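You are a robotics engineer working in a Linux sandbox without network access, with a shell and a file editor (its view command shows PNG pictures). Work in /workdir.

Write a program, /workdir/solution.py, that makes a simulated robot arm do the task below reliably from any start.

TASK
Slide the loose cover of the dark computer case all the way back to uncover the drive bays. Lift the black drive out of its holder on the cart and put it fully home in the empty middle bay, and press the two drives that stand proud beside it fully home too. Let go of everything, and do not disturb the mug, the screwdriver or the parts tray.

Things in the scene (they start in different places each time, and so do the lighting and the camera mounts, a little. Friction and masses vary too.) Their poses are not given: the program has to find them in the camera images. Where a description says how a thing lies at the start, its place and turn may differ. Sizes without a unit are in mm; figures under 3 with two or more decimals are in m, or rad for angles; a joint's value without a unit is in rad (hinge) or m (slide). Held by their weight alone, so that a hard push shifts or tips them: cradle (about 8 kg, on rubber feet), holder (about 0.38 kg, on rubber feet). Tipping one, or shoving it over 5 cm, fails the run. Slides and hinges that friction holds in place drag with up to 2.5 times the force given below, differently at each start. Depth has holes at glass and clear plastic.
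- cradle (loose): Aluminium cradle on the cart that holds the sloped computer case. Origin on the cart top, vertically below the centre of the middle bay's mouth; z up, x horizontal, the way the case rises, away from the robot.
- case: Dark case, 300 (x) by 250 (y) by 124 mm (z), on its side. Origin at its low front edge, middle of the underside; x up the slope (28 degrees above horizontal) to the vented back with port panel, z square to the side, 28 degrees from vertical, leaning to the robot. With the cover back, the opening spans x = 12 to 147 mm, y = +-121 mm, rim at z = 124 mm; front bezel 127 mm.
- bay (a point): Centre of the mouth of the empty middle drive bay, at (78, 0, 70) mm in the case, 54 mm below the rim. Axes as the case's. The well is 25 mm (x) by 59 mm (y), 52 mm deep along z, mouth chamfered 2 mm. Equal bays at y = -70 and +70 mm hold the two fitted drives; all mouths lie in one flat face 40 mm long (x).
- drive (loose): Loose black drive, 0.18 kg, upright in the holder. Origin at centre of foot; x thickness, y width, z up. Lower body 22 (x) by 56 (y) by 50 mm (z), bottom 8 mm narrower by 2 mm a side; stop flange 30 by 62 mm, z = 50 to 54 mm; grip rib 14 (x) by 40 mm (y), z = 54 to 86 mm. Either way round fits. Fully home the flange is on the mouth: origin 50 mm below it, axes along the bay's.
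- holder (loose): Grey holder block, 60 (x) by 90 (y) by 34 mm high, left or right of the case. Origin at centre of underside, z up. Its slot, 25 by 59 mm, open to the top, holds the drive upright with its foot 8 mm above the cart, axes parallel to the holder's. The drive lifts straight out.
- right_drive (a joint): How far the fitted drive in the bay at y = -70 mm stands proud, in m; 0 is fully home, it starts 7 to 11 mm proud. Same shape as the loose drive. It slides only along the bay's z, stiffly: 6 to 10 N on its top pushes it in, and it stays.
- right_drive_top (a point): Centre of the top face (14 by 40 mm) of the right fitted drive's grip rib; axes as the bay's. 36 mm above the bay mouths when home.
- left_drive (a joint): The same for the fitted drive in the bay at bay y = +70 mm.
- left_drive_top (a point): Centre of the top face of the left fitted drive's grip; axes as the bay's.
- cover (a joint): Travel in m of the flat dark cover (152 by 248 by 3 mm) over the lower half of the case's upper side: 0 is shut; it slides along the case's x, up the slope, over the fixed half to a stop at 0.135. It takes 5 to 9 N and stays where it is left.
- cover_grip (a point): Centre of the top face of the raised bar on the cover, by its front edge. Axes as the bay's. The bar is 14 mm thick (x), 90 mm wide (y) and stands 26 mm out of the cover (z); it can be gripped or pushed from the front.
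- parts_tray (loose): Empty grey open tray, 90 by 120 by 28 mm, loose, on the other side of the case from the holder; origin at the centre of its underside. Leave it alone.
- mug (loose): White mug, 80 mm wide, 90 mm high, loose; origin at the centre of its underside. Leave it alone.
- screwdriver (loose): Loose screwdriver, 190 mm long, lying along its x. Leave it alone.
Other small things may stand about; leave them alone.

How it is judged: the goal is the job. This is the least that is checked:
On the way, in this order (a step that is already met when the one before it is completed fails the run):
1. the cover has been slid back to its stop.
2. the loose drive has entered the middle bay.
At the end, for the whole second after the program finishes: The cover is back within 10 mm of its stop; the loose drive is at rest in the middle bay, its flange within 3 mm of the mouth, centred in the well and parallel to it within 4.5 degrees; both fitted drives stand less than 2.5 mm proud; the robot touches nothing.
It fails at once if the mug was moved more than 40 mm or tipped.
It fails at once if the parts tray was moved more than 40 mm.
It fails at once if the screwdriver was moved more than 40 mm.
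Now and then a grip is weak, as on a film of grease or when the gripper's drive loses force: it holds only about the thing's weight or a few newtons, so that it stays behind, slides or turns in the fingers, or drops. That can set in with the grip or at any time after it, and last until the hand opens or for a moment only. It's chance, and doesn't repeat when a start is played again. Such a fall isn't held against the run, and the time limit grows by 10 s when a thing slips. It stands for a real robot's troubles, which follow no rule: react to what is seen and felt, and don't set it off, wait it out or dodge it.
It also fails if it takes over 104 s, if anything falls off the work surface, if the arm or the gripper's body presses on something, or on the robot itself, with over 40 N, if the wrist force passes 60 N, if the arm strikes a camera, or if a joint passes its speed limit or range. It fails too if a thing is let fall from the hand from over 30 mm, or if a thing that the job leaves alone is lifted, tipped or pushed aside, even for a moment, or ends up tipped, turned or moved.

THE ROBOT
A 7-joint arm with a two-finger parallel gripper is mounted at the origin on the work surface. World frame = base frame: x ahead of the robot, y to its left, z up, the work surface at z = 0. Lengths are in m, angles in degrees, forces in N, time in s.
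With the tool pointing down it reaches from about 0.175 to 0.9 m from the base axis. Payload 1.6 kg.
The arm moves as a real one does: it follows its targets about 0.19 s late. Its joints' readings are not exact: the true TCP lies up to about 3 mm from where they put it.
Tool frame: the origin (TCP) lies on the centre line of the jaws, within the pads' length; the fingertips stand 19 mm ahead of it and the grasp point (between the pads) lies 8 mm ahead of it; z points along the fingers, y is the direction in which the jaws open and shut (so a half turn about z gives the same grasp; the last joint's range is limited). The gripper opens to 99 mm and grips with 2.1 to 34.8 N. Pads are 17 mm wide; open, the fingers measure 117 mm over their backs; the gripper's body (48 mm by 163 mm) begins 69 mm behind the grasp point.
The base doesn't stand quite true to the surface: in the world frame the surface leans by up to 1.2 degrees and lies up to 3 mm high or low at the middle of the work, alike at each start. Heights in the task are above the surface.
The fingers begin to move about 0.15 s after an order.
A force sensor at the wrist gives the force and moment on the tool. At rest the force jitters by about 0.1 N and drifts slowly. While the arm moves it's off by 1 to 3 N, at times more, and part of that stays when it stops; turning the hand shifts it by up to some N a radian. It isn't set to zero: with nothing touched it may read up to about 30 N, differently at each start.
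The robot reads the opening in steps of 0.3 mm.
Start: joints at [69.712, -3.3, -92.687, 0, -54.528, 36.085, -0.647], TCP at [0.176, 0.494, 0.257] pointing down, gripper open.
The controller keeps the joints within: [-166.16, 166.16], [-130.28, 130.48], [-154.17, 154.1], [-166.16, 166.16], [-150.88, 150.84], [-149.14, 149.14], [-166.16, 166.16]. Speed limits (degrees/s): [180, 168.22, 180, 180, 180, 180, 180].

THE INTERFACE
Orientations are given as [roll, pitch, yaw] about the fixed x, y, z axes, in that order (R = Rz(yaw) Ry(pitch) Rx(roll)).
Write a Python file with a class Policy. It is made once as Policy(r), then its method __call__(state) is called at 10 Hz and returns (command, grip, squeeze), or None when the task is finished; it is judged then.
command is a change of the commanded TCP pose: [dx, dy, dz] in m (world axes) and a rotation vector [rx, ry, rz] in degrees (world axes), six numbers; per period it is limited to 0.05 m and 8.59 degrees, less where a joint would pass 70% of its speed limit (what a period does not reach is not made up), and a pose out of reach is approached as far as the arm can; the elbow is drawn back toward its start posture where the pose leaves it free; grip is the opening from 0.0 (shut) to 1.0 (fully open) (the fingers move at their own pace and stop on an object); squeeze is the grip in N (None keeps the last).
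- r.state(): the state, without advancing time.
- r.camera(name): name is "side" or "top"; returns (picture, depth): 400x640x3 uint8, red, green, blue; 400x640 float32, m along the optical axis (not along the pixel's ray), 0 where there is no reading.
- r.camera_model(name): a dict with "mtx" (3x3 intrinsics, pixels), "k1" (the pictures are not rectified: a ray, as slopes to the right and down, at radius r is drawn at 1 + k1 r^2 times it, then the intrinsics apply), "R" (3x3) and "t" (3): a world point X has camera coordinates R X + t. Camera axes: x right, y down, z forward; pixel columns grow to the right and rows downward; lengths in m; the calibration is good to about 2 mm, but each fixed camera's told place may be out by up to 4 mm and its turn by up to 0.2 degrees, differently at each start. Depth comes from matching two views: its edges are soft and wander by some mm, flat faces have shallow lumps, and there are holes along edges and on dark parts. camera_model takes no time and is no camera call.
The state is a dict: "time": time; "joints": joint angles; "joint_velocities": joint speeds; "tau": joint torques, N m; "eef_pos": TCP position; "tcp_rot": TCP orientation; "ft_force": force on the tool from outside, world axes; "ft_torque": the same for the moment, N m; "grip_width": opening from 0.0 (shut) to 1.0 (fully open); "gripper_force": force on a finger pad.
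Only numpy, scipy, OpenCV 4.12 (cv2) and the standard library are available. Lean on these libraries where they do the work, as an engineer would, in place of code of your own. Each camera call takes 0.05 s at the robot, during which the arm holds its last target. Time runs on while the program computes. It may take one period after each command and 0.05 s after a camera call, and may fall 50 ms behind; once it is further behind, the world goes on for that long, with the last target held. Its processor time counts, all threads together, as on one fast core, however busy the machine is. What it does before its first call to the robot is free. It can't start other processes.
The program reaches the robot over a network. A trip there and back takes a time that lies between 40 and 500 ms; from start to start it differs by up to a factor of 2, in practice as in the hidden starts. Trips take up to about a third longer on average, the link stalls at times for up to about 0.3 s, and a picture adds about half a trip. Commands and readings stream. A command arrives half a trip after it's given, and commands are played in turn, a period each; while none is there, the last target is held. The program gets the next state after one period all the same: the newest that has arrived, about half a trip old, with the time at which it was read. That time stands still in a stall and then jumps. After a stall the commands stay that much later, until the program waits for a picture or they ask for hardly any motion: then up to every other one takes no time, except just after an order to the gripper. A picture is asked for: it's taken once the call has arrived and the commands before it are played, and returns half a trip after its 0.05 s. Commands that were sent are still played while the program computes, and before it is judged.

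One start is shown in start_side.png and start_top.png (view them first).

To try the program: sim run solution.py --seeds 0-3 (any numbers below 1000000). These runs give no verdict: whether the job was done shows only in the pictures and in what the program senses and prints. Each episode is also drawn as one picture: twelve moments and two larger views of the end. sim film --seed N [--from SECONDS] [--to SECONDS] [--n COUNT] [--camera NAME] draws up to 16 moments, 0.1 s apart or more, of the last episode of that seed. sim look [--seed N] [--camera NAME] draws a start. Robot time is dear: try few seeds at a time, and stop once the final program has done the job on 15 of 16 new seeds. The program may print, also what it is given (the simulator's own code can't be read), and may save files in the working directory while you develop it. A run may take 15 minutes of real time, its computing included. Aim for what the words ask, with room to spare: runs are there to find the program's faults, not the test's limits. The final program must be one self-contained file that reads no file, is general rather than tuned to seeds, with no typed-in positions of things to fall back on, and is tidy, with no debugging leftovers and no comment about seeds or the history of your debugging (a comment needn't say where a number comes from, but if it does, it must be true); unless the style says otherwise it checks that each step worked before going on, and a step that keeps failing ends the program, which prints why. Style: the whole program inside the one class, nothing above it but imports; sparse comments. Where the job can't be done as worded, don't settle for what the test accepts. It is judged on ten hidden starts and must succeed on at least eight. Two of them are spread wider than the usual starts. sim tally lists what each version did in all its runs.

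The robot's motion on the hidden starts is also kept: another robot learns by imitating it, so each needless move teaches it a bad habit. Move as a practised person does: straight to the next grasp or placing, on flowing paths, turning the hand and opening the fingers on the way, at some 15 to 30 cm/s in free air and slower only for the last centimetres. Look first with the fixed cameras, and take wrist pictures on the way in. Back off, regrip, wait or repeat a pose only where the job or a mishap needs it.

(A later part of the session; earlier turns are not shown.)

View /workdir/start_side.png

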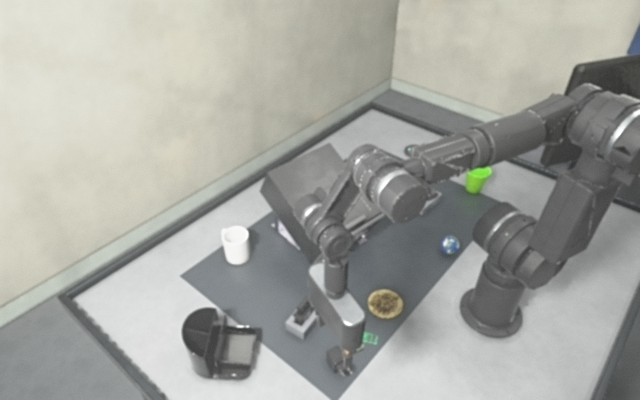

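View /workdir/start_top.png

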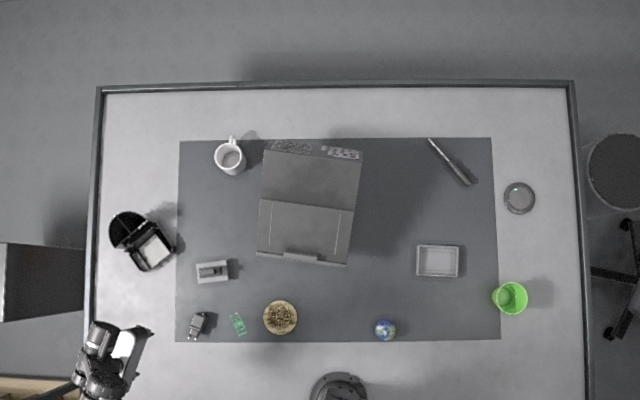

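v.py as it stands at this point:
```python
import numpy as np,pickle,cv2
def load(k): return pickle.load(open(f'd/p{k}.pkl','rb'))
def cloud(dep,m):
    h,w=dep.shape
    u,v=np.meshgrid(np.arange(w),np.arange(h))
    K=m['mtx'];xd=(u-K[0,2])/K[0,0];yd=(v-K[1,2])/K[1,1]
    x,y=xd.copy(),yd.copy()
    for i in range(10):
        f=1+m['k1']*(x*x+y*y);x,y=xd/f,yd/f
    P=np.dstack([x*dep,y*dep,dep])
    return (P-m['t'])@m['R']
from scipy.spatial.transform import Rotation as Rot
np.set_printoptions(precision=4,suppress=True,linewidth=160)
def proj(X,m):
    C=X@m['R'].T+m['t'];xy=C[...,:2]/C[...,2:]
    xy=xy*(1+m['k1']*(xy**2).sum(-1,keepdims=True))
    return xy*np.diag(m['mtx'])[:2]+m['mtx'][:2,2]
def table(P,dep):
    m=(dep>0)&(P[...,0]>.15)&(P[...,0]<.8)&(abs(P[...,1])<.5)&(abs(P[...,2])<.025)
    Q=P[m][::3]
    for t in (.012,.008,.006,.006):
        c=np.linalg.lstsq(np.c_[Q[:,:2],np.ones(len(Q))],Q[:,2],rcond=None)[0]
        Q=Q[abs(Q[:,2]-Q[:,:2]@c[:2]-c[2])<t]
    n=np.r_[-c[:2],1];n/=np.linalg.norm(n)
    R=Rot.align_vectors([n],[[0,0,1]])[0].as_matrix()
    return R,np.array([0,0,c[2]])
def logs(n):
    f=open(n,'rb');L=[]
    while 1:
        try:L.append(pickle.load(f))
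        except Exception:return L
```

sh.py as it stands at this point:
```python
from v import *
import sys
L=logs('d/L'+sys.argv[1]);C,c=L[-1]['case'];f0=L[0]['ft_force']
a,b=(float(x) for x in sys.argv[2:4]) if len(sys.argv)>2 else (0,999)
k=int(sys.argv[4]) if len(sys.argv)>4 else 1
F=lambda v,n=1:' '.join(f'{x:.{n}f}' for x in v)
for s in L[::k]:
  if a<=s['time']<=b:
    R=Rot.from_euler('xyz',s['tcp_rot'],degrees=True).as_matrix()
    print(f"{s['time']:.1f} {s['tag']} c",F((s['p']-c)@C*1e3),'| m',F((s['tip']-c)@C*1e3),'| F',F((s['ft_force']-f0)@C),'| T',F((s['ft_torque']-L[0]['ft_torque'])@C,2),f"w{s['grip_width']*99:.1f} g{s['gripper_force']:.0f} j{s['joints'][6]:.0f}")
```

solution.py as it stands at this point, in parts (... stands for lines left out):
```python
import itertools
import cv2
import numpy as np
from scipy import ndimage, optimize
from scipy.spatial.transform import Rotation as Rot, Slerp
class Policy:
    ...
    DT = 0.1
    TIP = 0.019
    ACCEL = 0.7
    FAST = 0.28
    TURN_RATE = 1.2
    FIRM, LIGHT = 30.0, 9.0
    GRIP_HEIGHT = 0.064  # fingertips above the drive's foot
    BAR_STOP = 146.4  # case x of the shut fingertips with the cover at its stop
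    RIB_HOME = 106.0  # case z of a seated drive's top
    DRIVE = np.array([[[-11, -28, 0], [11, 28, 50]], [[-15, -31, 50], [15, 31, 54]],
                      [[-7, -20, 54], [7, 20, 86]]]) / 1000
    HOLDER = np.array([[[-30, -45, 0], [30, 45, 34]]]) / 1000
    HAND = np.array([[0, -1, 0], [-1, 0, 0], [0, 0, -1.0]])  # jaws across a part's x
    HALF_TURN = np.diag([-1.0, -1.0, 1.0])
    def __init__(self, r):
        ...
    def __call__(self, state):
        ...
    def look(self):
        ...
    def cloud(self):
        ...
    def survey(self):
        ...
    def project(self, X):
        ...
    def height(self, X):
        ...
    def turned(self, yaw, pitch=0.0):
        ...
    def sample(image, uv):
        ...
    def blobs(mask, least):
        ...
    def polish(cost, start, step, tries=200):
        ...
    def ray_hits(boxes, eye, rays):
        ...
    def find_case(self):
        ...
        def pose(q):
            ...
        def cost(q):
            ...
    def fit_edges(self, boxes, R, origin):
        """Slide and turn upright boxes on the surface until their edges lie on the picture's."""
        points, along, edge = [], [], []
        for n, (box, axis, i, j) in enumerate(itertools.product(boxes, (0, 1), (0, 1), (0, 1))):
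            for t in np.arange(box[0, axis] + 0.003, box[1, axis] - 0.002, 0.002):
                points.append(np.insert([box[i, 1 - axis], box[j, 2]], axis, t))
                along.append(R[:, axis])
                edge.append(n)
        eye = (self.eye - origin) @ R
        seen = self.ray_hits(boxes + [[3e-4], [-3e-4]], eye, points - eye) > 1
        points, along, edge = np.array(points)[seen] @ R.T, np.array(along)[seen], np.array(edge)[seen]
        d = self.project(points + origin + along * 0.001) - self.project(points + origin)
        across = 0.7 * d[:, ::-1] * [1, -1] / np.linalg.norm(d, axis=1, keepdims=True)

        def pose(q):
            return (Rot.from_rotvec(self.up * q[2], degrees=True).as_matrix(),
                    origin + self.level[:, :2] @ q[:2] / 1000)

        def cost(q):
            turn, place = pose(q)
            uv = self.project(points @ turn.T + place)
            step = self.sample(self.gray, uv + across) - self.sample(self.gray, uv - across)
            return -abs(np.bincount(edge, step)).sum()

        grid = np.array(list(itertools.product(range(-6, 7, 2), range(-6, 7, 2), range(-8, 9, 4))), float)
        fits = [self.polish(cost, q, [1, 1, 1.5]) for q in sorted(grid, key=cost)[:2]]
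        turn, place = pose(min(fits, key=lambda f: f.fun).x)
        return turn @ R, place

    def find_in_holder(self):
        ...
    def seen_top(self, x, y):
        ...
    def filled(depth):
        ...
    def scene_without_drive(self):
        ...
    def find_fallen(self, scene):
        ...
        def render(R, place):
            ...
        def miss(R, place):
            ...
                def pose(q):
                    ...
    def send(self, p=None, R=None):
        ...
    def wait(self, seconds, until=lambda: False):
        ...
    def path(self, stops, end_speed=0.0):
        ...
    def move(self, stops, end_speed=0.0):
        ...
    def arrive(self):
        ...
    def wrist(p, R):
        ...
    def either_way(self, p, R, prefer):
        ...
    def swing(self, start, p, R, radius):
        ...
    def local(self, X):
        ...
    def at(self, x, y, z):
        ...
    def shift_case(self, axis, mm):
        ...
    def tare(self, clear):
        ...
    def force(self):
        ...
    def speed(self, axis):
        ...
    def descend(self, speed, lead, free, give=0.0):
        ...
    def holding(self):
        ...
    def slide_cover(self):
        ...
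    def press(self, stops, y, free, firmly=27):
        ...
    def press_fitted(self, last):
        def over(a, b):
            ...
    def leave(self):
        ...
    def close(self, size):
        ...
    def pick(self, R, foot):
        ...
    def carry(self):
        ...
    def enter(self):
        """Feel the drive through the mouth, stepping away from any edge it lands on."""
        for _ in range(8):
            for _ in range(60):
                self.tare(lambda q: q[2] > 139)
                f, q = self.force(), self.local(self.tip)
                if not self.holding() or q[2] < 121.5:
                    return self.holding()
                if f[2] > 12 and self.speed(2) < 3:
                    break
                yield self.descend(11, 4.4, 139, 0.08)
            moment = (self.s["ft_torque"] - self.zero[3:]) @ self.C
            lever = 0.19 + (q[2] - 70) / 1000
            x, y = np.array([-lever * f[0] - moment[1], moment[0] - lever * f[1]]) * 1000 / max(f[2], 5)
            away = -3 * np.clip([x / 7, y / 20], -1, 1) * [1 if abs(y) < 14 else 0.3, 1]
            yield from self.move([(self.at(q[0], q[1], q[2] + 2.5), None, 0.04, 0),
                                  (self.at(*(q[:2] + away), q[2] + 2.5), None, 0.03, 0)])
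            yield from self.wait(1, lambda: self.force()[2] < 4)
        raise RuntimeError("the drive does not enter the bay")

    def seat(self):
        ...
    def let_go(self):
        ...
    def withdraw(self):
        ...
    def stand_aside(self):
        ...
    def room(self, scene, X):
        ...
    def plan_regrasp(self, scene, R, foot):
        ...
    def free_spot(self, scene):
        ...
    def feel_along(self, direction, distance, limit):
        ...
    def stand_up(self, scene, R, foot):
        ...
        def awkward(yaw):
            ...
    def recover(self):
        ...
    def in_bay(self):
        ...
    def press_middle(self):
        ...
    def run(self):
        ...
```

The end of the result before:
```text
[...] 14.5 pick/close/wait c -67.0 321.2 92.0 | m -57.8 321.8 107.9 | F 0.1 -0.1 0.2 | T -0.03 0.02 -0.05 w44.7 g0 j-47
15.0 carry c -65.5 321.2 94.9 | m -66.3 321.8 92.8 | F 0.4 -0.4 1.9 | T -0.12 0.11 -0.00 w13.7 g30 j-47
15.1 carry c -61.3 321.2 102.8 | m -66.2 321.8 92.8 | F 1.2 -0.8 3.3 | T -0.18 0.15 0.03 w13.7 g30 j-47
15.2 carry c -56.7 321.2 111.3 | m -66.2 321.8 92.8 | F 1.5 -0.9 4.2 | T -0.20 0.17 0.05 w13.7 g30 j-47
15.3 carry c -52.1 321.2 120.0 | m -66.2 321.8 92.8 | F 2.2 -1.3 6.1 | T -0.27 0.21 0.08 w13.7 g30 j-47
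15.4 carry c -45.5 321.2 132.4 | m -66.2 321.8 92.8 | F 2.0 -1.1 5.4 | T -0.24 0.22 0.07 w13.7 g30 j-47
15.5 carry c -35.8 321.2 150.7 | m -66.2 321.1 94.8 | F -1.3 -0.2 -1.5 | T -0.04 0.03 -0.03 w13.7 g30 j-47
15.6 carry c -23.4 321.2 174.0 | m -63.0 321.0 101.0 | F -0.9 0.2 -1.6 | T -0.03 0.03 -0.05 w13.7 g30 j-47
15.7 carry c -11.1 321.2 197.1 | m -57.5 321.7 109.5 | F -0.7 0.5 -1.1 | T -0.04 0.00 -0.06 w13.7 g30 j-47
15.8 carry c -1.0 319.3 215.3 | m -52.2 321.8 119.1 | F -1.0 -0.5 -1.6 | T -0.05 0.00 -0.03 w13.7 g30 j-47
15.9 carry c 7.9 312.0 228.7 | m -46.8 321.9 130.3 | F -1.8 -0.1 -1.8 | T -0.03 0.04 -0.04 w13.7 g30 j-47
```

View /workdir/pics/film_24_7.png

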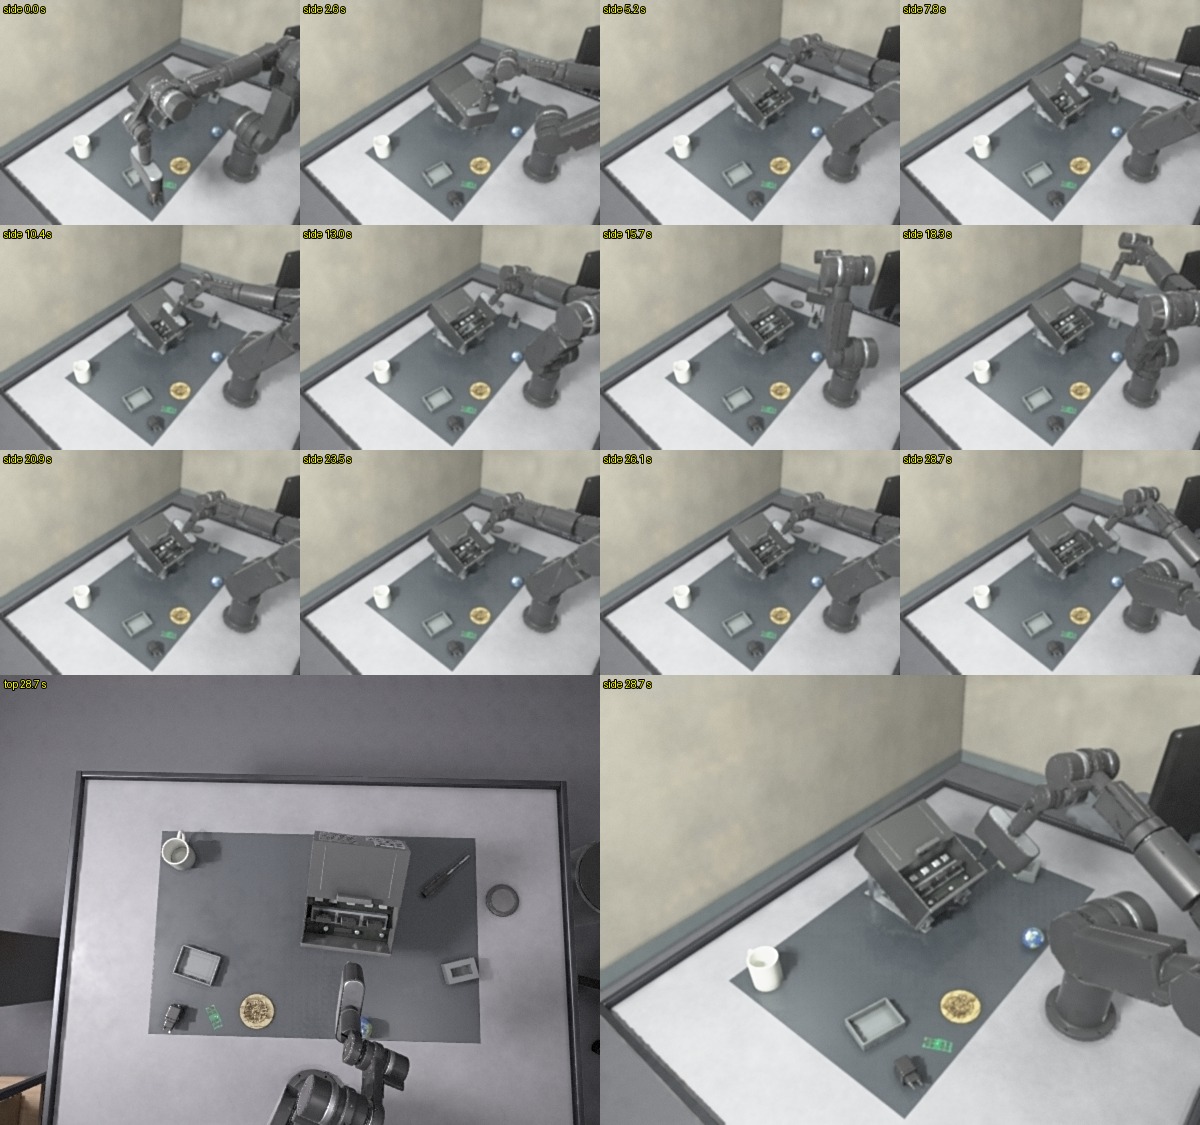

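```bash
cd /workdir; cat > an5.py <<'E'
from v import *
from solution import Policy
class Fake:
    def __init__(s,d,j):s.d=d;s.j=j
    def camera(s,n):return s.d[n][s.j]
    def camera_model(s,n):return s.d[n+'_m']
for k in range(12):
    d=load(k);p=Policy(Fake(d,0));p.survey();C,c=p.find_case();R,o=p.find_in_holder()
    H=p.HOLDER-[0,0,.008];slot=np.array([[[-.0125,-.0295,.0255],[.0125,.0295,.026]]])
    top=H.copy();top[0,0,2]=.025
    out=[]
    for m in (np.vstack([H,p.DRIVE,slot]),H,top,np.vstack([p.DRIVE,slot])):
        R2,o2=p.fit_edges(m,R,o);out.append(((o2-o)@R*1e3)[:2].round(1))
    print(k,c[:2].round(3),o[:2].round(3),*out)
E
python3 an5.py; python3 -c "
from v import *
for k in (3,2,4,6,7,9,8): print(k,logs(f'd/L{k}')[0]['case'][1][:2])"
```

```text
0 [ 0.521 -0.096] [ 0.404 -0.378] [-0.   0.2] [ 0.1 -0.4] [ 0.2 -0.4] [-0.2  0.8]
1 [0.562 0.134] [ 0.452 -0.219] [-0.  -0.1] [ 0.2 -1.5] [-0.1 -0.7] [-0.2  0.2]
2 [0.573 0.075] [ 0.463 -0.219] [-0.1  0.2] [ 0.2 -0.9] [-0.5 -0.1] [-1.1  1.4]
3 [0.555 0.082] [ 0.477 -0.225] [-0.1  0.2] [ 0.2 -0.6] [-0.3 -0.1] [-1.4  1.8]
4 [ 0.549 -0.062] [ 0.433 -0.376] [-0.2  0.3] [ 1.  -0.2] [ 0.3 -0.2] [-0.9  0.8]
5 [ 0.48  -0.017] [0.332 0.264] [ 0.  -0.1] [-0.   0.3] [ 0.3 -0.6] [ 0.2 -0.9]
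6 [0.581 0.118] [0.497 0.39 ] [0.  0.2] [0.3 0.4] [0.3 1.1] [-0.2  0. ]
7 [ 0.584 -0.022] [0.468 0.323] [ 0.1 -0.5] [-0.1  0.5] [-1.1 -0.8] [ 0.6 -1.9]
8 [ 0.481 -0.088] [ 0.379 -0.429] [0.  0.2] [-0.2 -0.4] [ 0.2 -0.3] [0.3 0.6]
9 [ 0.493 -0.031] [0.404 0.294] [-0.  -0.3] [-0.2  0.3] [-0.2 -0.9] [ 0.1 -2.7]
10 [ 0.502 -0.1  ] [ 0.364 -0.375] [0.1 0.4] [-0.4 -0.2] [ 0.1 -0.3] [0.7 0.8]
11 [ 0.46  -0.095] [0.348 0.225] [ 0. -0.] [-0.2  0.2] [ 0.2 -1.4] [ 0.2 -0.6]
3 [0.5617 0.134 ]
2 [0.5733 0.0755]
4 [0.5546 0.0816]
6 [ 0.4796 -0.017 ]
7 [ 0.4934 -0.0315]
9 [ 0.4807 -0.0876]
8 [0.5811 0.1176]
```

```bash
cd /workdir; python3 - <<'E'
s=open('solution.py').read()
s=s.replace('''        """Slide and turn upright boxes on the surface until their edges lie on the picture's."""''','''        """Slide and turn upright boxes until their edges, above all the first box's, lie on the picture's."""''')
s=s.replace("return -abs(np.bincount(edge, step)).sum()","return -abs(np.bincount(edge, step * np.where(edge < 8, 1, 0.25))).sum()")
s=s.replace("away = -3 * np.clip(","away = -(3.3 if q[2] > 132 else 2.4) * np.clip(").replace("q[2] + 2.5","q[2] + 1.5")
open('solution.py','w').write(s)
E
cat > drop.txt <<'E'
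_B2=Policy
class Policy(_B2):
    def carry(s):
        first=not hasattr(s,'_d');s._d=1
        n=0
        g=_B2.carry(s)
        while 1:
            try:c=next(g)
            except StopIteration as e:return e.value
            y=abs(s.local(s.p)[1])
            if first and n<2 and (n or y<DROPS[s._k%len(DROPS)]):
                n+=1;c=(c[0],.22,c[2])
            yield c
    def find_fallen(s,scene):
        t=_tm.process_time();r=_B2.find_fallen(s,scene)
        if r: print('fallen',r[0].round(2).T,r[1].round(3),s.local(r[1]).round(),_tm.process_time()-t)
        return r
    def plan_regrasp(s,*a):
        r=_B2.plan_regrasp(s,*a)
        if r: print('plan',r[0].round(3),r[1][:,2].round(2),r[2],s.wrist(r[0],r[1]))
        return r
E
(cat solution.py wrap.txt drop.txt; echo "DROPS=[230,190,260]") > exp.py; sim run exp.py --seeds 9-11
```

```text
seed 9: ran (53.08 s, 1.43 s of it while the program computed)
  peaks (forces smoothed over 0.04 s; joint_speed as a share of its limit): {'wrist_N': 40.12, 'joint_speed': 0.53}
  printed:
    log 10
    fallen [[-0.03  0.03 -1.  ]
     [-0.47 -0.88 -0.01]
     [-0.88  0.47  0.04]] [0.462 0.091 0.015] [-95. 125.  45.] 1.7628116229999997
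    plan [0.403 0.123 0.013] [ 0.66 -0.35 -0.67] 40 45.49884475876024
     slide_cover@0.0(-206,559,351) press_fitted/press@5.4(146,0,140) pick@11.3(78,70,106) pick/close@14.1(-41,356,90) carry@14.6(-45,356,82) recover/stand_aside@16.9(70,112,233) recover/stand_up@19.4(-197,350,388) pick@37.0(-165,21,197) pick/close@42.3(-163,35,162) carry@42.8(-174,36,142) enter@45.4(77,0,159) seat@47.9(78,0,121) let_go@49.2(79,0,86) withdraw@49.7(81,0,87) @51.2(12,-0,250) 
     offset [-5.7  0.  -1.7] tops [np.float64(106.6), np.float64(106.5), np.float64(106.9)] 152.2
seed 10: ran (50.2 s, 1.35 s of it while the program computed)
  peaks (forces smoothed over 0.04 s; joint_speed as a share of its limit): {'wrist_N': 42.11, 'joint_speed': 0.45}
  printed:
    log 11
    fallen [[ 0.93 -0.37 -0.01]
     [ 0.   -0.02  1.  ]
     [-0.37 -0.93 -0.01]] [ 0.49  -0.257  0.021] [  10. -157.    0.] 1.8180529930000002
    plan [ 0.465 -0.319  0.016] [ 0.28  0.72 -0.63] 14 77.7236752602924
     slide_cover@0.0(-248,552,377) press_fitted/press@6.4(146,1,140) pick@12.3(79,-70,106) pick/close@14.9(-60,-291,106) carry@15.5(-67,-290,94) recover/stand_aside@17.3(44,-186,247) recover/stand_up@19.3(-133,-220,363) pick@36.4(-81,219,146) pick/close@38.4(-75,228,112) carry@39.0(-85,228,94) enter@42.1(77,1,163) seat@45.0(78,0,121) let_go@46.4(79,0,86) withdraw@46.9(80,0,86) @48.4(19,-0,244) 
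     offset [-0.7 -0.   0.6] tops [np.float64(104.3), np.float64(105.1), np.float64(106.2)] 154.2
seed 11: ran (22.18 s, 0.89 s of it while the program computed)
  peaks (forces smoothed over 0.04 s; joint_speed as a share of its limit): {'wrist_N': 39.5, 'joint_speed': 0.52}
  printed:
    log 12
    fallen [[ 0.99 -0.13  0.05]
     [-0.06 -0.09  0.99]
     [-0.12 -0.99 -0.1 ]] [0.366 0.014 0.022] [-98.  92.  56.] 1.9391181250000002
    Giving up: the drive has fallen where its rib cannot be gripped
     slide_cover@0.0(-227,538,369) press_fitted/press@6.2(146,1,140) pick@12.1(78,70,106) pick/close@14.9(-115,299,128) carry@15.5(-119,299,120) recover/stand_aside@17.4(18,172,259) @19.8(-177,333,380) 
     offset [ 3.7  0.  -0.4] tops [np.float64(105.4), np.float64(55.6), np.float64(104.9)] 153.8
seed 9 drawn, picture: /workdir/pics/film_27_9.png
seed 10 drawn, picture: /workdir/pics/film_27_10.png
seed 11 drawn, picture: /workdir/pics/film_27_11.png
3 run
```

View /workdir/pics/film_27_11.png

View /workdir/pics/film_27_10.png

```bash
cd /workdir; python3 sh.py 11 20 39 3 | cut -c1-150; python3 sh.py 10 36 43 4 | cut -c1-150
```

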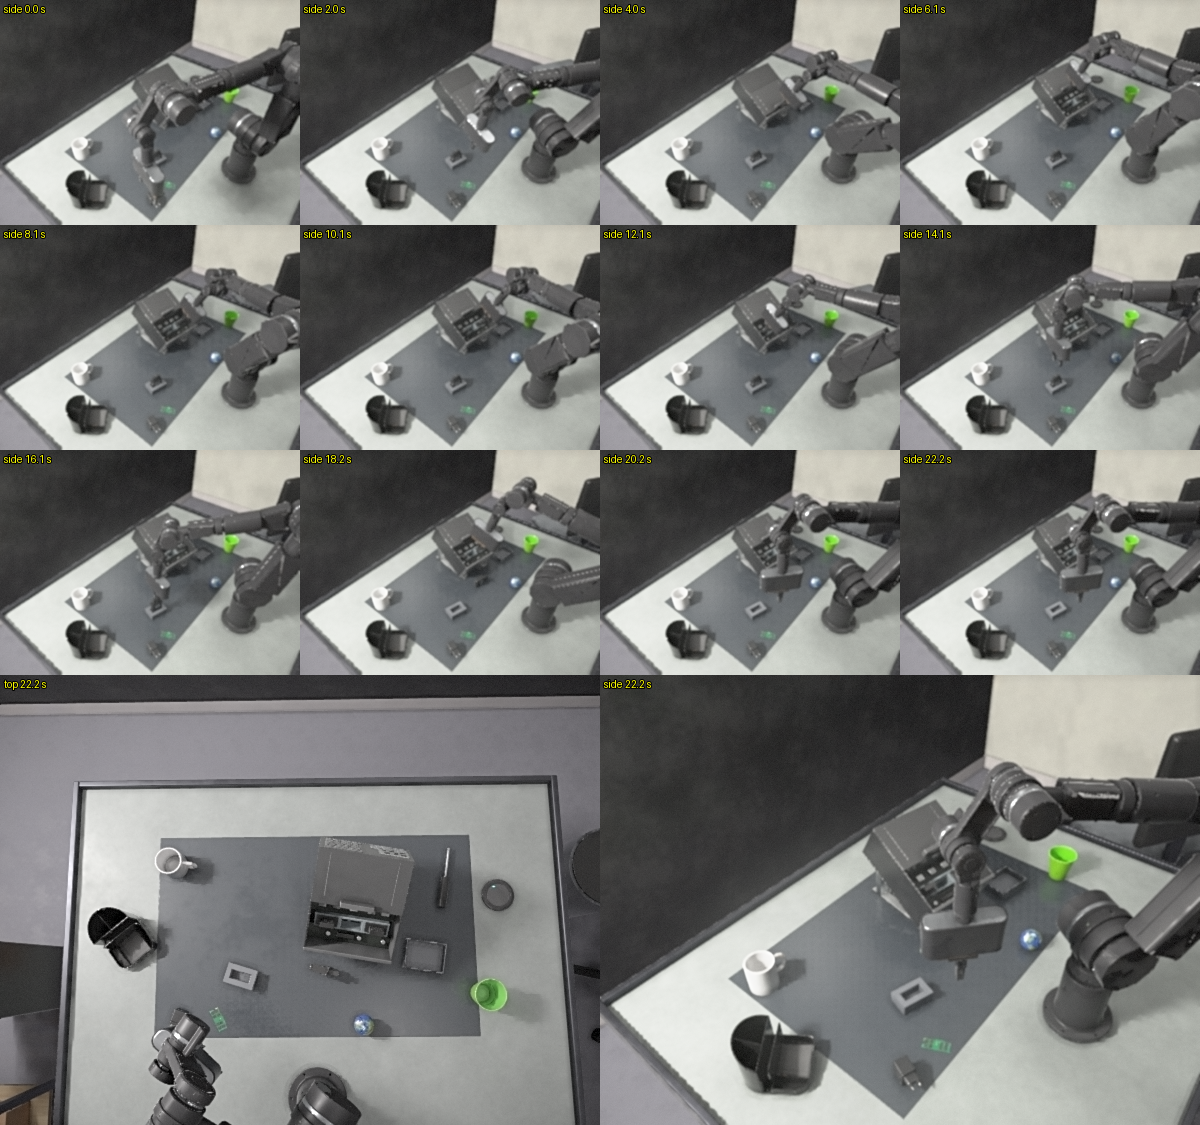

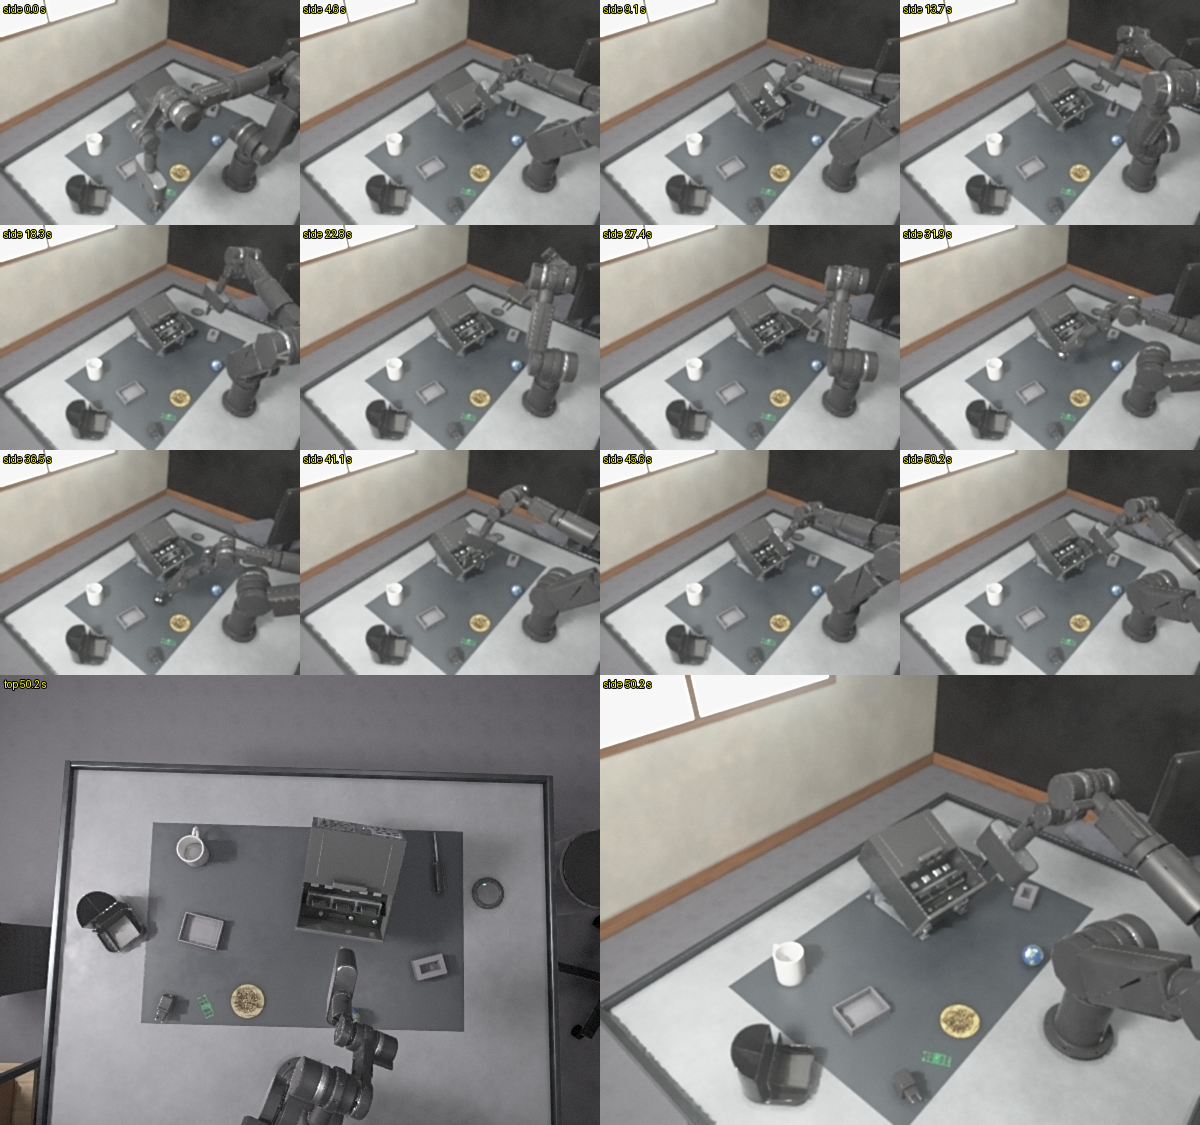

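```text
21.0 recover/stand_u/move c -123.7 -222.4 355.3 | m -134.6 -220.3 363.2 | F 0.3 -0.3 -0.1 | T -0.16 -0.16 0.51 w0.3 g0 j70
21.3 recover/stand_u/move c -67.8 -231.0 317.4 | m -132.3 -220.3 362.1 | F 0.1 0.2 -0.0 | T -0.14 -0.13 0.50 w9.7 g0 j70
21.6 recover/stand_u/move c 0.1 -241.4 271.4 | m -101.6 -224.2 342.3 | F -0.4 1.0 -0.2 | T -0.19 -0.11 0.54 w36.0 g0 j67
21.9 recover/stand_u/move c 64.7 -251.4 227.2 | m -43.4 -233.6 301.8 | F 0.3 -0.9 0.2 | T -0.23 -0.12 0.59 w36.0 g0 j61
22.2 recover/stand_u/move c 77.0 -255.3 184.8 | m 26.3 -244.9 254.3 | F 1.0 -0.2 -0.4 | T -0.28 -0.12 0.63 w36.0 g0 j57
22.5 recover/stand_u/move c 57.0 -255.5 145.3 | m 69.3 -254.3 213.0 | F 1.0 -0.7 -0.5 | T -0.31 -0.15 0.65 w36.0 g0 j54
22.8 recover/stand_u/move c 36.2 -255.5 106.3 | m 69.1 -256.0 170.9 | F 0.7 -0.5 -0.1 | T -0.28 -0.13 0.66 w36.0 g0 j51
23.1 recover/stand_u/move c 15.5 -255.5 67.2 | m 49.9 -255.4 131.4 | F 1.5 -0.2 0.2 | T -0.29 -0.14 0.69 w36.0 g0 j49
23.4 recover/stand_u/move c -1.4 -251.3 33.3 | m 29.4 -255.3 92.8 | F -0.1 -0.1 0.2 | T -0.30 -0.13 0.69 w36.0 g0 j47
23.7 recover/stand_u/move c -4.9 -238.4 19.9 | m 8.2 -254.8 52.7 | F 0.9 0.8 -0.2 | T -0.29 -0.11 0.69 w36.0 g0 j44
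24.0 recover/stand_u/arrive/wait c -4.9 -238.4 19.9 | m -2.5 -246.8 29.8 | F 0.2 0.5 -0.1 | T -0.29 -0.13 0.69 w36.0 g0 j43
24.3 recover/stand_u/feel_al c -5.3 -236.2 17.9 | m -4.1 -238.7 21.1 | F 0.7 -0.2 -0.4 | T -0.30 -0.13 0.70 w36.0 g0 j43
24.6 recover/stand_u/feel_al c -5.7 -233.7 15.8 | m -4.5 -238.0 19.9 | F 0.5 -0.1 0.1 | T -0.30 -0.13 0.69 w36.0 g0 j43
24.9 recover/stand_u/feel_al c -6.3 -230.9 13.2 | m -5.2 -234.9 17.6 | F 0.6 -0.0 -0.2 | T -0.28 -0.13 0.69 w36.0 g0 j43
25.2 recover/stand_u/feel_al c -6.7 -228.6 11.2 | m -5.5 -232.7 15.5 | F 0.2 0.1 -0.2 | T -0.30 -0.13 0.67 w36.0 g0 j43
25.5 recover/stand_u/feel_al c -7.2 -225.7 8.6 | m -6.1 -229.8 12.9 | F 0.4 -0.2 0.1 | T -0.28 -0.13 0.68 w36.0 g0 j43
25.8 recover/stand_u/feel_al c -7.7 -223.1 6.3 | m -6.6 -227.2 10.6 | F 0.5 -0.2 -0.0 | T -0.30 -0.13 0.68 w36.0 g0 j43
26.1 recover/stand_u/feel_al c -7.9 -222.1 5.4 | m -7.1 -224.7 8.4 | F 0.5 0.2 0.0 | T -0.28 -0.13 0.68 w36.0 g0 j43
26.3 recover/stand_u/feel_al c -7.9 -222.1 5.4 | m -7.4 -223.0 6.9 | F 0.4 -0.2 -0.1 | T -0.29 -0.13 0.68 w36.0 g0 j43
26.7 recover/stand_u/close/wait c -7.6 -221.8 5.9 | m -7.6 -221.9 5.8 | F 0.5 -0.1 -0.3 | T -0.29 -0.13 0.69 w36.0 g0 j43
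27.0 recover/stand_u/close/wait c -7.6 -221.8 5.9 | m -7.6 -221.7 5.6 | F 0.3 -0.1 -0.2 | T -0.29 -0.13 0.69 w35.7 g0 j43
27.3 recover/stand_u/move c -0.1 -226.1 22.3 | m -7.3 -221.5 5.9 | F -0.1 -0.0 -1.2 | T -0.45 -0.08 0.79 w13.7 g30 j43
27.6 recover/stand_u/move c 11.8 -231.2 47.3 | m -5.7 -221.4 10.1 | F -0.6 0.0 -1.7 | T -0.53 -0.04 0.81 w13.7 g30 j43
27.9 recover/stand_u/move c 36.5 -238.7 97.9 | m 4.1 -227.5 30.4 | F -1.0 -0.0 -2.0 | T -0.54 -0.06 0.80 w13.7 g30 j44
28.2 recover/stand_u/move c 61.7 -246.4 149.4 | m 20.8 -233.7 65.8 | F -0.4 -0.3 -0.2 | T -0.50 -0.05 0.81 w13.7 g30 j46
28.5 recover/stand_u/move c 85.6 -253.7 198.2 | m 33.3 -236.9 92.8 | F -0.5 0.4 -2.5 | T -0.56 -0.05 0.83 w13.7 g30 j47
28.8 recover/stand_u/move c 90.7 -252.2 210.1 | m 59.2 -245.5 142.9 | F -0.5 -0.1 -2.2 | T -0.52 -0.05 0.81 w13.7 g30 j50
29.1 recover/stand_u/move c 81.9 -204.7 214.4 | m 82.6 -252.7 190.8 | F -0.2 -0.5 -1.9 | T -0.51 -0.07 0.81 w13.7 g30 j53
29.4 recover/stand_u/move c 70.1 -140.9 220.3 | m 89.9 -253.1 208.0 | F -0.5 -0.6 -1.4 | T -0.55 -0.06 0.81 w13.7 g30 j53
29.6 recover/stand_u/move c 58.4 -77.0 226.1 | m 84.3 -219.5 211.6 | F -1.7 -0.1 -2.2 | T -0.53 -0.16 0.84 w13.7 g30 j48
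30.0 recover/stand_u/move c 46.6 -13.2 232.0 | m 73.2 -149.8 219.5 | F -0.3 -0.3 -0.5 | T -0.36 -0.30 0.85 w13.7 g30 j40
30.3 recover/stand_u/move c 35.1 49.5 237.7 | m 61.7 -91.2 225.2 | F 0.1 0.1 -2.7 | T -0.17 -0.39 0.80 w13.7 g30 j37
30.6 recover/stand_u/move c 23.5 112.2 243.4 | m 48.3 -20.0 231.5 | F -0.3 0.8 -2.0 | T 0.09 -0.37 0.66 w13.7 g30 j37
30.9 recover/stand_u/move c 11.3 172.9 247.1 | m 36.5 41.8 237.9 | F -0.7 0.5 -1.4 | T 0.09 -0.17 0.57 w13.7 g30 j31
31.2 recover/stand_u/move c -7.0 212.6 230.1 | m 23.7 105.2 243.8 | F -0.6 0.4 -2.0 | T 0.02 0.07 0.48 w13.7 g30 j24
31.5 recover/stand_u/move c -28.8 226.8 195.3 | m 11.5 165.6 246.9 | F -1.3 0.2 -1.1 | T -0.02 0.27 0.39 w13.7 g30 j15
31.8 recover/stand_u/move c -49.6 227.4 156.4 | m -5.5 205.8 233.7 | F -0.5 0.0 -1.5 | T -0.22 0.45 0.32 w13.7 g30 j5
32.1 recover/stand_u/move c -70.3 227.4 117.5 | m -25.3 224.8 202.1 | F -0.6 0.1 -1.2 | T -0.21 0.44 0.30 w13.7 g30 j7
32.4 recover/stand_u/arrive/wait c -76.6 227.4 105.7 | m -46.2 227.4 162.0 | F -0.8 0.2 -1.3 | T -0.25 0.45 0.30 w13.7 g30 j9
32.7 recover/stand_u/arrive/wait c -76.6 227.4 105.7 | m -65.9 227.6 124.8 | F -0.7 0.4 -1.8 | T -0.25 0.46 0.31 w13.7 g30 j11
33.0 recover/stand_u/feel_al c -77.3 227.4 104.3 | m -75.9 227.7 107.0 | F -0.8 -0.1 -1.6 | T -0.23 0.47 0.30 w13.7 g30 j12
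33.3 recover/stand_u/feel_al c -78.6 227.4 101.8 | m -75.1 228.2 106.7 | F -0.8 0.2 -1.4 | T -0.24 0.45 0.31 w13.7 g30 j13
33.6 recover/stand_u/feel_al c -79.6 227.4 100.1 | m -76.4 228.0 105.2 | F -0.5 0.0 -1.4 | T -0.23 0.46 0.29 w14.0 g9 j13
33.9 recover/stand_u/feel_al c -81.2 227.4 96.9 | m -78.5 227.7 102.2 | F -0.5 0.0 -1.6 | T -0.25 0.45 0.30 w14.0 g9 j13
34.2 recover/stand_u/feel_al c -81.9 227.4 95.6 | m -79.0 227.7 100.9 | F -0.5 -0.0 -1.3 | T -0.24 0.45 0.30 w14.0 g9 j13
34.5 recover/stand_u/feel_al c -83.7 227.4 92.3 | m -80.9 227.7 97.6 | F -0.5 -0.1 -1.5 | T -0.25 0.48 0.31 w14.0 g9 j14
34.8 recover/stand_u/feel_al c -84.1 227.4 91.6 | m -80.6 228.1 96.6 | F 0.4 -0.2 1.5 | T -0.19 0.33 0.27 w14.0 g9 j14
35.1 recover/stand_u/let_go/wait c -80.2 228.6 96.0 | m -79.2 229.4 94.8 | F 5.0 -0.4 5.5 | T -0.06 -0.63 0.10 w14.0 g9 j14
35.4 recover/stand_u/move c -80.6 227.9 98.8 | m -82.0 227.9 94.2 | F -0.3 0.0 -0.0 | T -0.19 0.30 0.28 w28.0 g0 j14
35.7 recover/stand_u/move c -84.7 220.8 127.8 | m -80.3 228.7 95.9 | F 0.4 0.1 -0.1 | T -0.19 0.29 0.27 w36.0 g0 j14
36.0 recover/stand_u/move c -76.9 216.5 165.3 | m -82.5 226.1 104.8 | F 0.3 0.3 -0.2 | T -0.19 0.29 0.27 w36.0 g0 j14
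36.2 recover/stand_u/move c -65.0 216.4 188.0 | m -83.2 221.3 130.2 | F -0.5 0.1 0.2 | T -0.19 0.30 0.28 w36.0 g0 j13
36.6 pick c -51.0 217.2 210.3 | m -70.7 218.2 173.5 | F 0.4 -0.1 0.3 | T -0.17 0.26 0.26 w36.0 g0 j12
36.9 pick c -33.2 221.9 219.4 | m -65.1 216.8 189.4 | F -0.4 -0.1 -0.4 | T -0.18 0.31 0.28 w41.7 g0 j11
37.2 pick c -34.1 226.5 193.4 | m -47.6 217.2 215.3 | F 0.3 -0.2 -0.4 | T -0.05 0.09 0.28 w44.7 g0 j5
37.5 pick c -60.3 227.0 141.2 | m -31.7 223.4 214.4 | F 1.5 -0.2 0.4 | T 0.14 -0.18 0.28 w44.7 g0 j3
37.8 pick c -74.5 227.0 114.5 | m -39.0 227.0 182.8 | F 0.1 0.3 0.3 | T 0.16 -0.19 0.29 w44.7 g0 j2
38.1 pick c -84.2 227.0 96.4 | m -63.5 226.8 136.0 | F -0.4 -0.1 -0.5 | T 0.15 -0.17 0.30 w44.7 g0 j2
38.4 pick/close/wait c -85.7 227.0 93.5 | m -75.1 227.5 112.1 | F 0.4 -0.0 0.1 | T 0.16 -0.19 0.30 w44.7 g0 j2
38.7 pick/close/wait c -85.7 227.0 93.5 | m -84.2 227.3 96.7 | F -0.1 0.1 -0.5 | T 0.17 -0.17 0.30 w44.7 g0 j2
39.0 carry c -84.2 227.0 96.4 | m -85.0 227.6 93.9 | F 0.3 0.3 0.7 | T 0.15 -0.14 0.28 w13.7 g30 j2
36.2 recover/stand_u/move c -167.8 28.2 172.1 | m -165.7 36.9 151.8 | F -0.6 0.5 0.1 | T -0.18 0.16 0.13 w61.4 g0 j70
36.6 recover/stand_u/move c -158.6 17.1 218.9 | m -166.9 34.8 160.0 | F -1.3 0.1 -0.5 | T -0.18 0.16 0.14 w61.7 g0 j70
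37.0 pick c -145.3 17.0 244.2 | m -164.6 20.6 197.1 | F -0.5 0.1 0.2 | T -0.20 0.18 0.14 w61.7 g0 j70
37.4 pick c -137.9 17.3 257.3 | m -147.6 16.8 239.1 | F -0.8 0.5 0.5 | T -0.19 0.17 0.14 w61.7 g0 j73
37.8 pick c -132.0 18.1 266.3 | m -141.2 18.0 253.0 | F -0.6 -0.0 -0.5 | T -0.20 0.09 0.11 w44.7 g0 j59
38.2 pick c -127.5 19.4 271.3 | m -135.2 18.6 262.9 | F -0.3 0.6 -0.1 | T -0.19 0.02 0.05 w44.7 g0 j43
38.6 pick c -124.5 21.2 272.2 | m -130.0 19.6 269.7 | F -0.5 -0.4 -0.1 | T -0.12 -0.05 -0.00 w44.7 g0 j27
39.0 pick c -119.3 26.4 268.1 | m -127.1 21.1 272.0 | F -0.4 -0.6 0.7 | T -0.06 -0.07 -0.05 w44.7 g0 j13
39.4 pick c -117.5 28.3 266.7 | m -122.0 25.0 270.1 | F -0.8 -0.0 -0.3 | T 0.04 -0.04 -0.10 w44.7 g0 j-2
39.8 pick c -115.7 30.1 265.2 | m -118.3 28.1 267.9 | F -0.8 -0.4 -0.2 | T 0.02 -0.02 -0.09 w44.7 g0 j-27
40.2 pick c -114.9 30.9 264.5 | m -116.6 29.4 266.6 | F -0.7 -0.5 0.0 | T 0.01 0.00 -0.04 w44.7 g0 j-53
40.6 pick c -114.7 31.3 263.8 | m -115.3 30.6 265.4 | F -0.5 -0.3 -0.5 | T 0.00 -0.01 0.02 w44.7 g0 j-82
41.0 pick c -115.9 33.3 256.3 | m -114.8 31.5 264.9 | F -0.4 -0.0 -0.2 | T -0.02 -0.02 0.07 w44.7 g0 j-111
41.4 pick c -148.1 35.1 191.1 | m -114.4 31.9 263.1 | F 0.0 0.8 0.1 | T -0.03 -0.07 0.08 w44.7 g0 j-136
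41.8 pick c -166.4 35.1 156.6 | m -133.8 35.1 218.3 | F 0.5 -0.2 -0.3 | T -0.01 -0.08 0.09 w44.7 g0 j-139
42.2 pick c -174.6 35.1 141.2 | m -160.6 35.4 167.3 | F -0.3 0.7 0.2 | T -0.02 -0.07 0.08 w44.7 g0 j-139
42.6 pick/close/wait c -174.6 35.1 141.2 | m -173.2 35.5 144.3 | F -0.2 0.6 0.0 | T -0.03 -0.07 0.09 w44.7 g0 j-139
```

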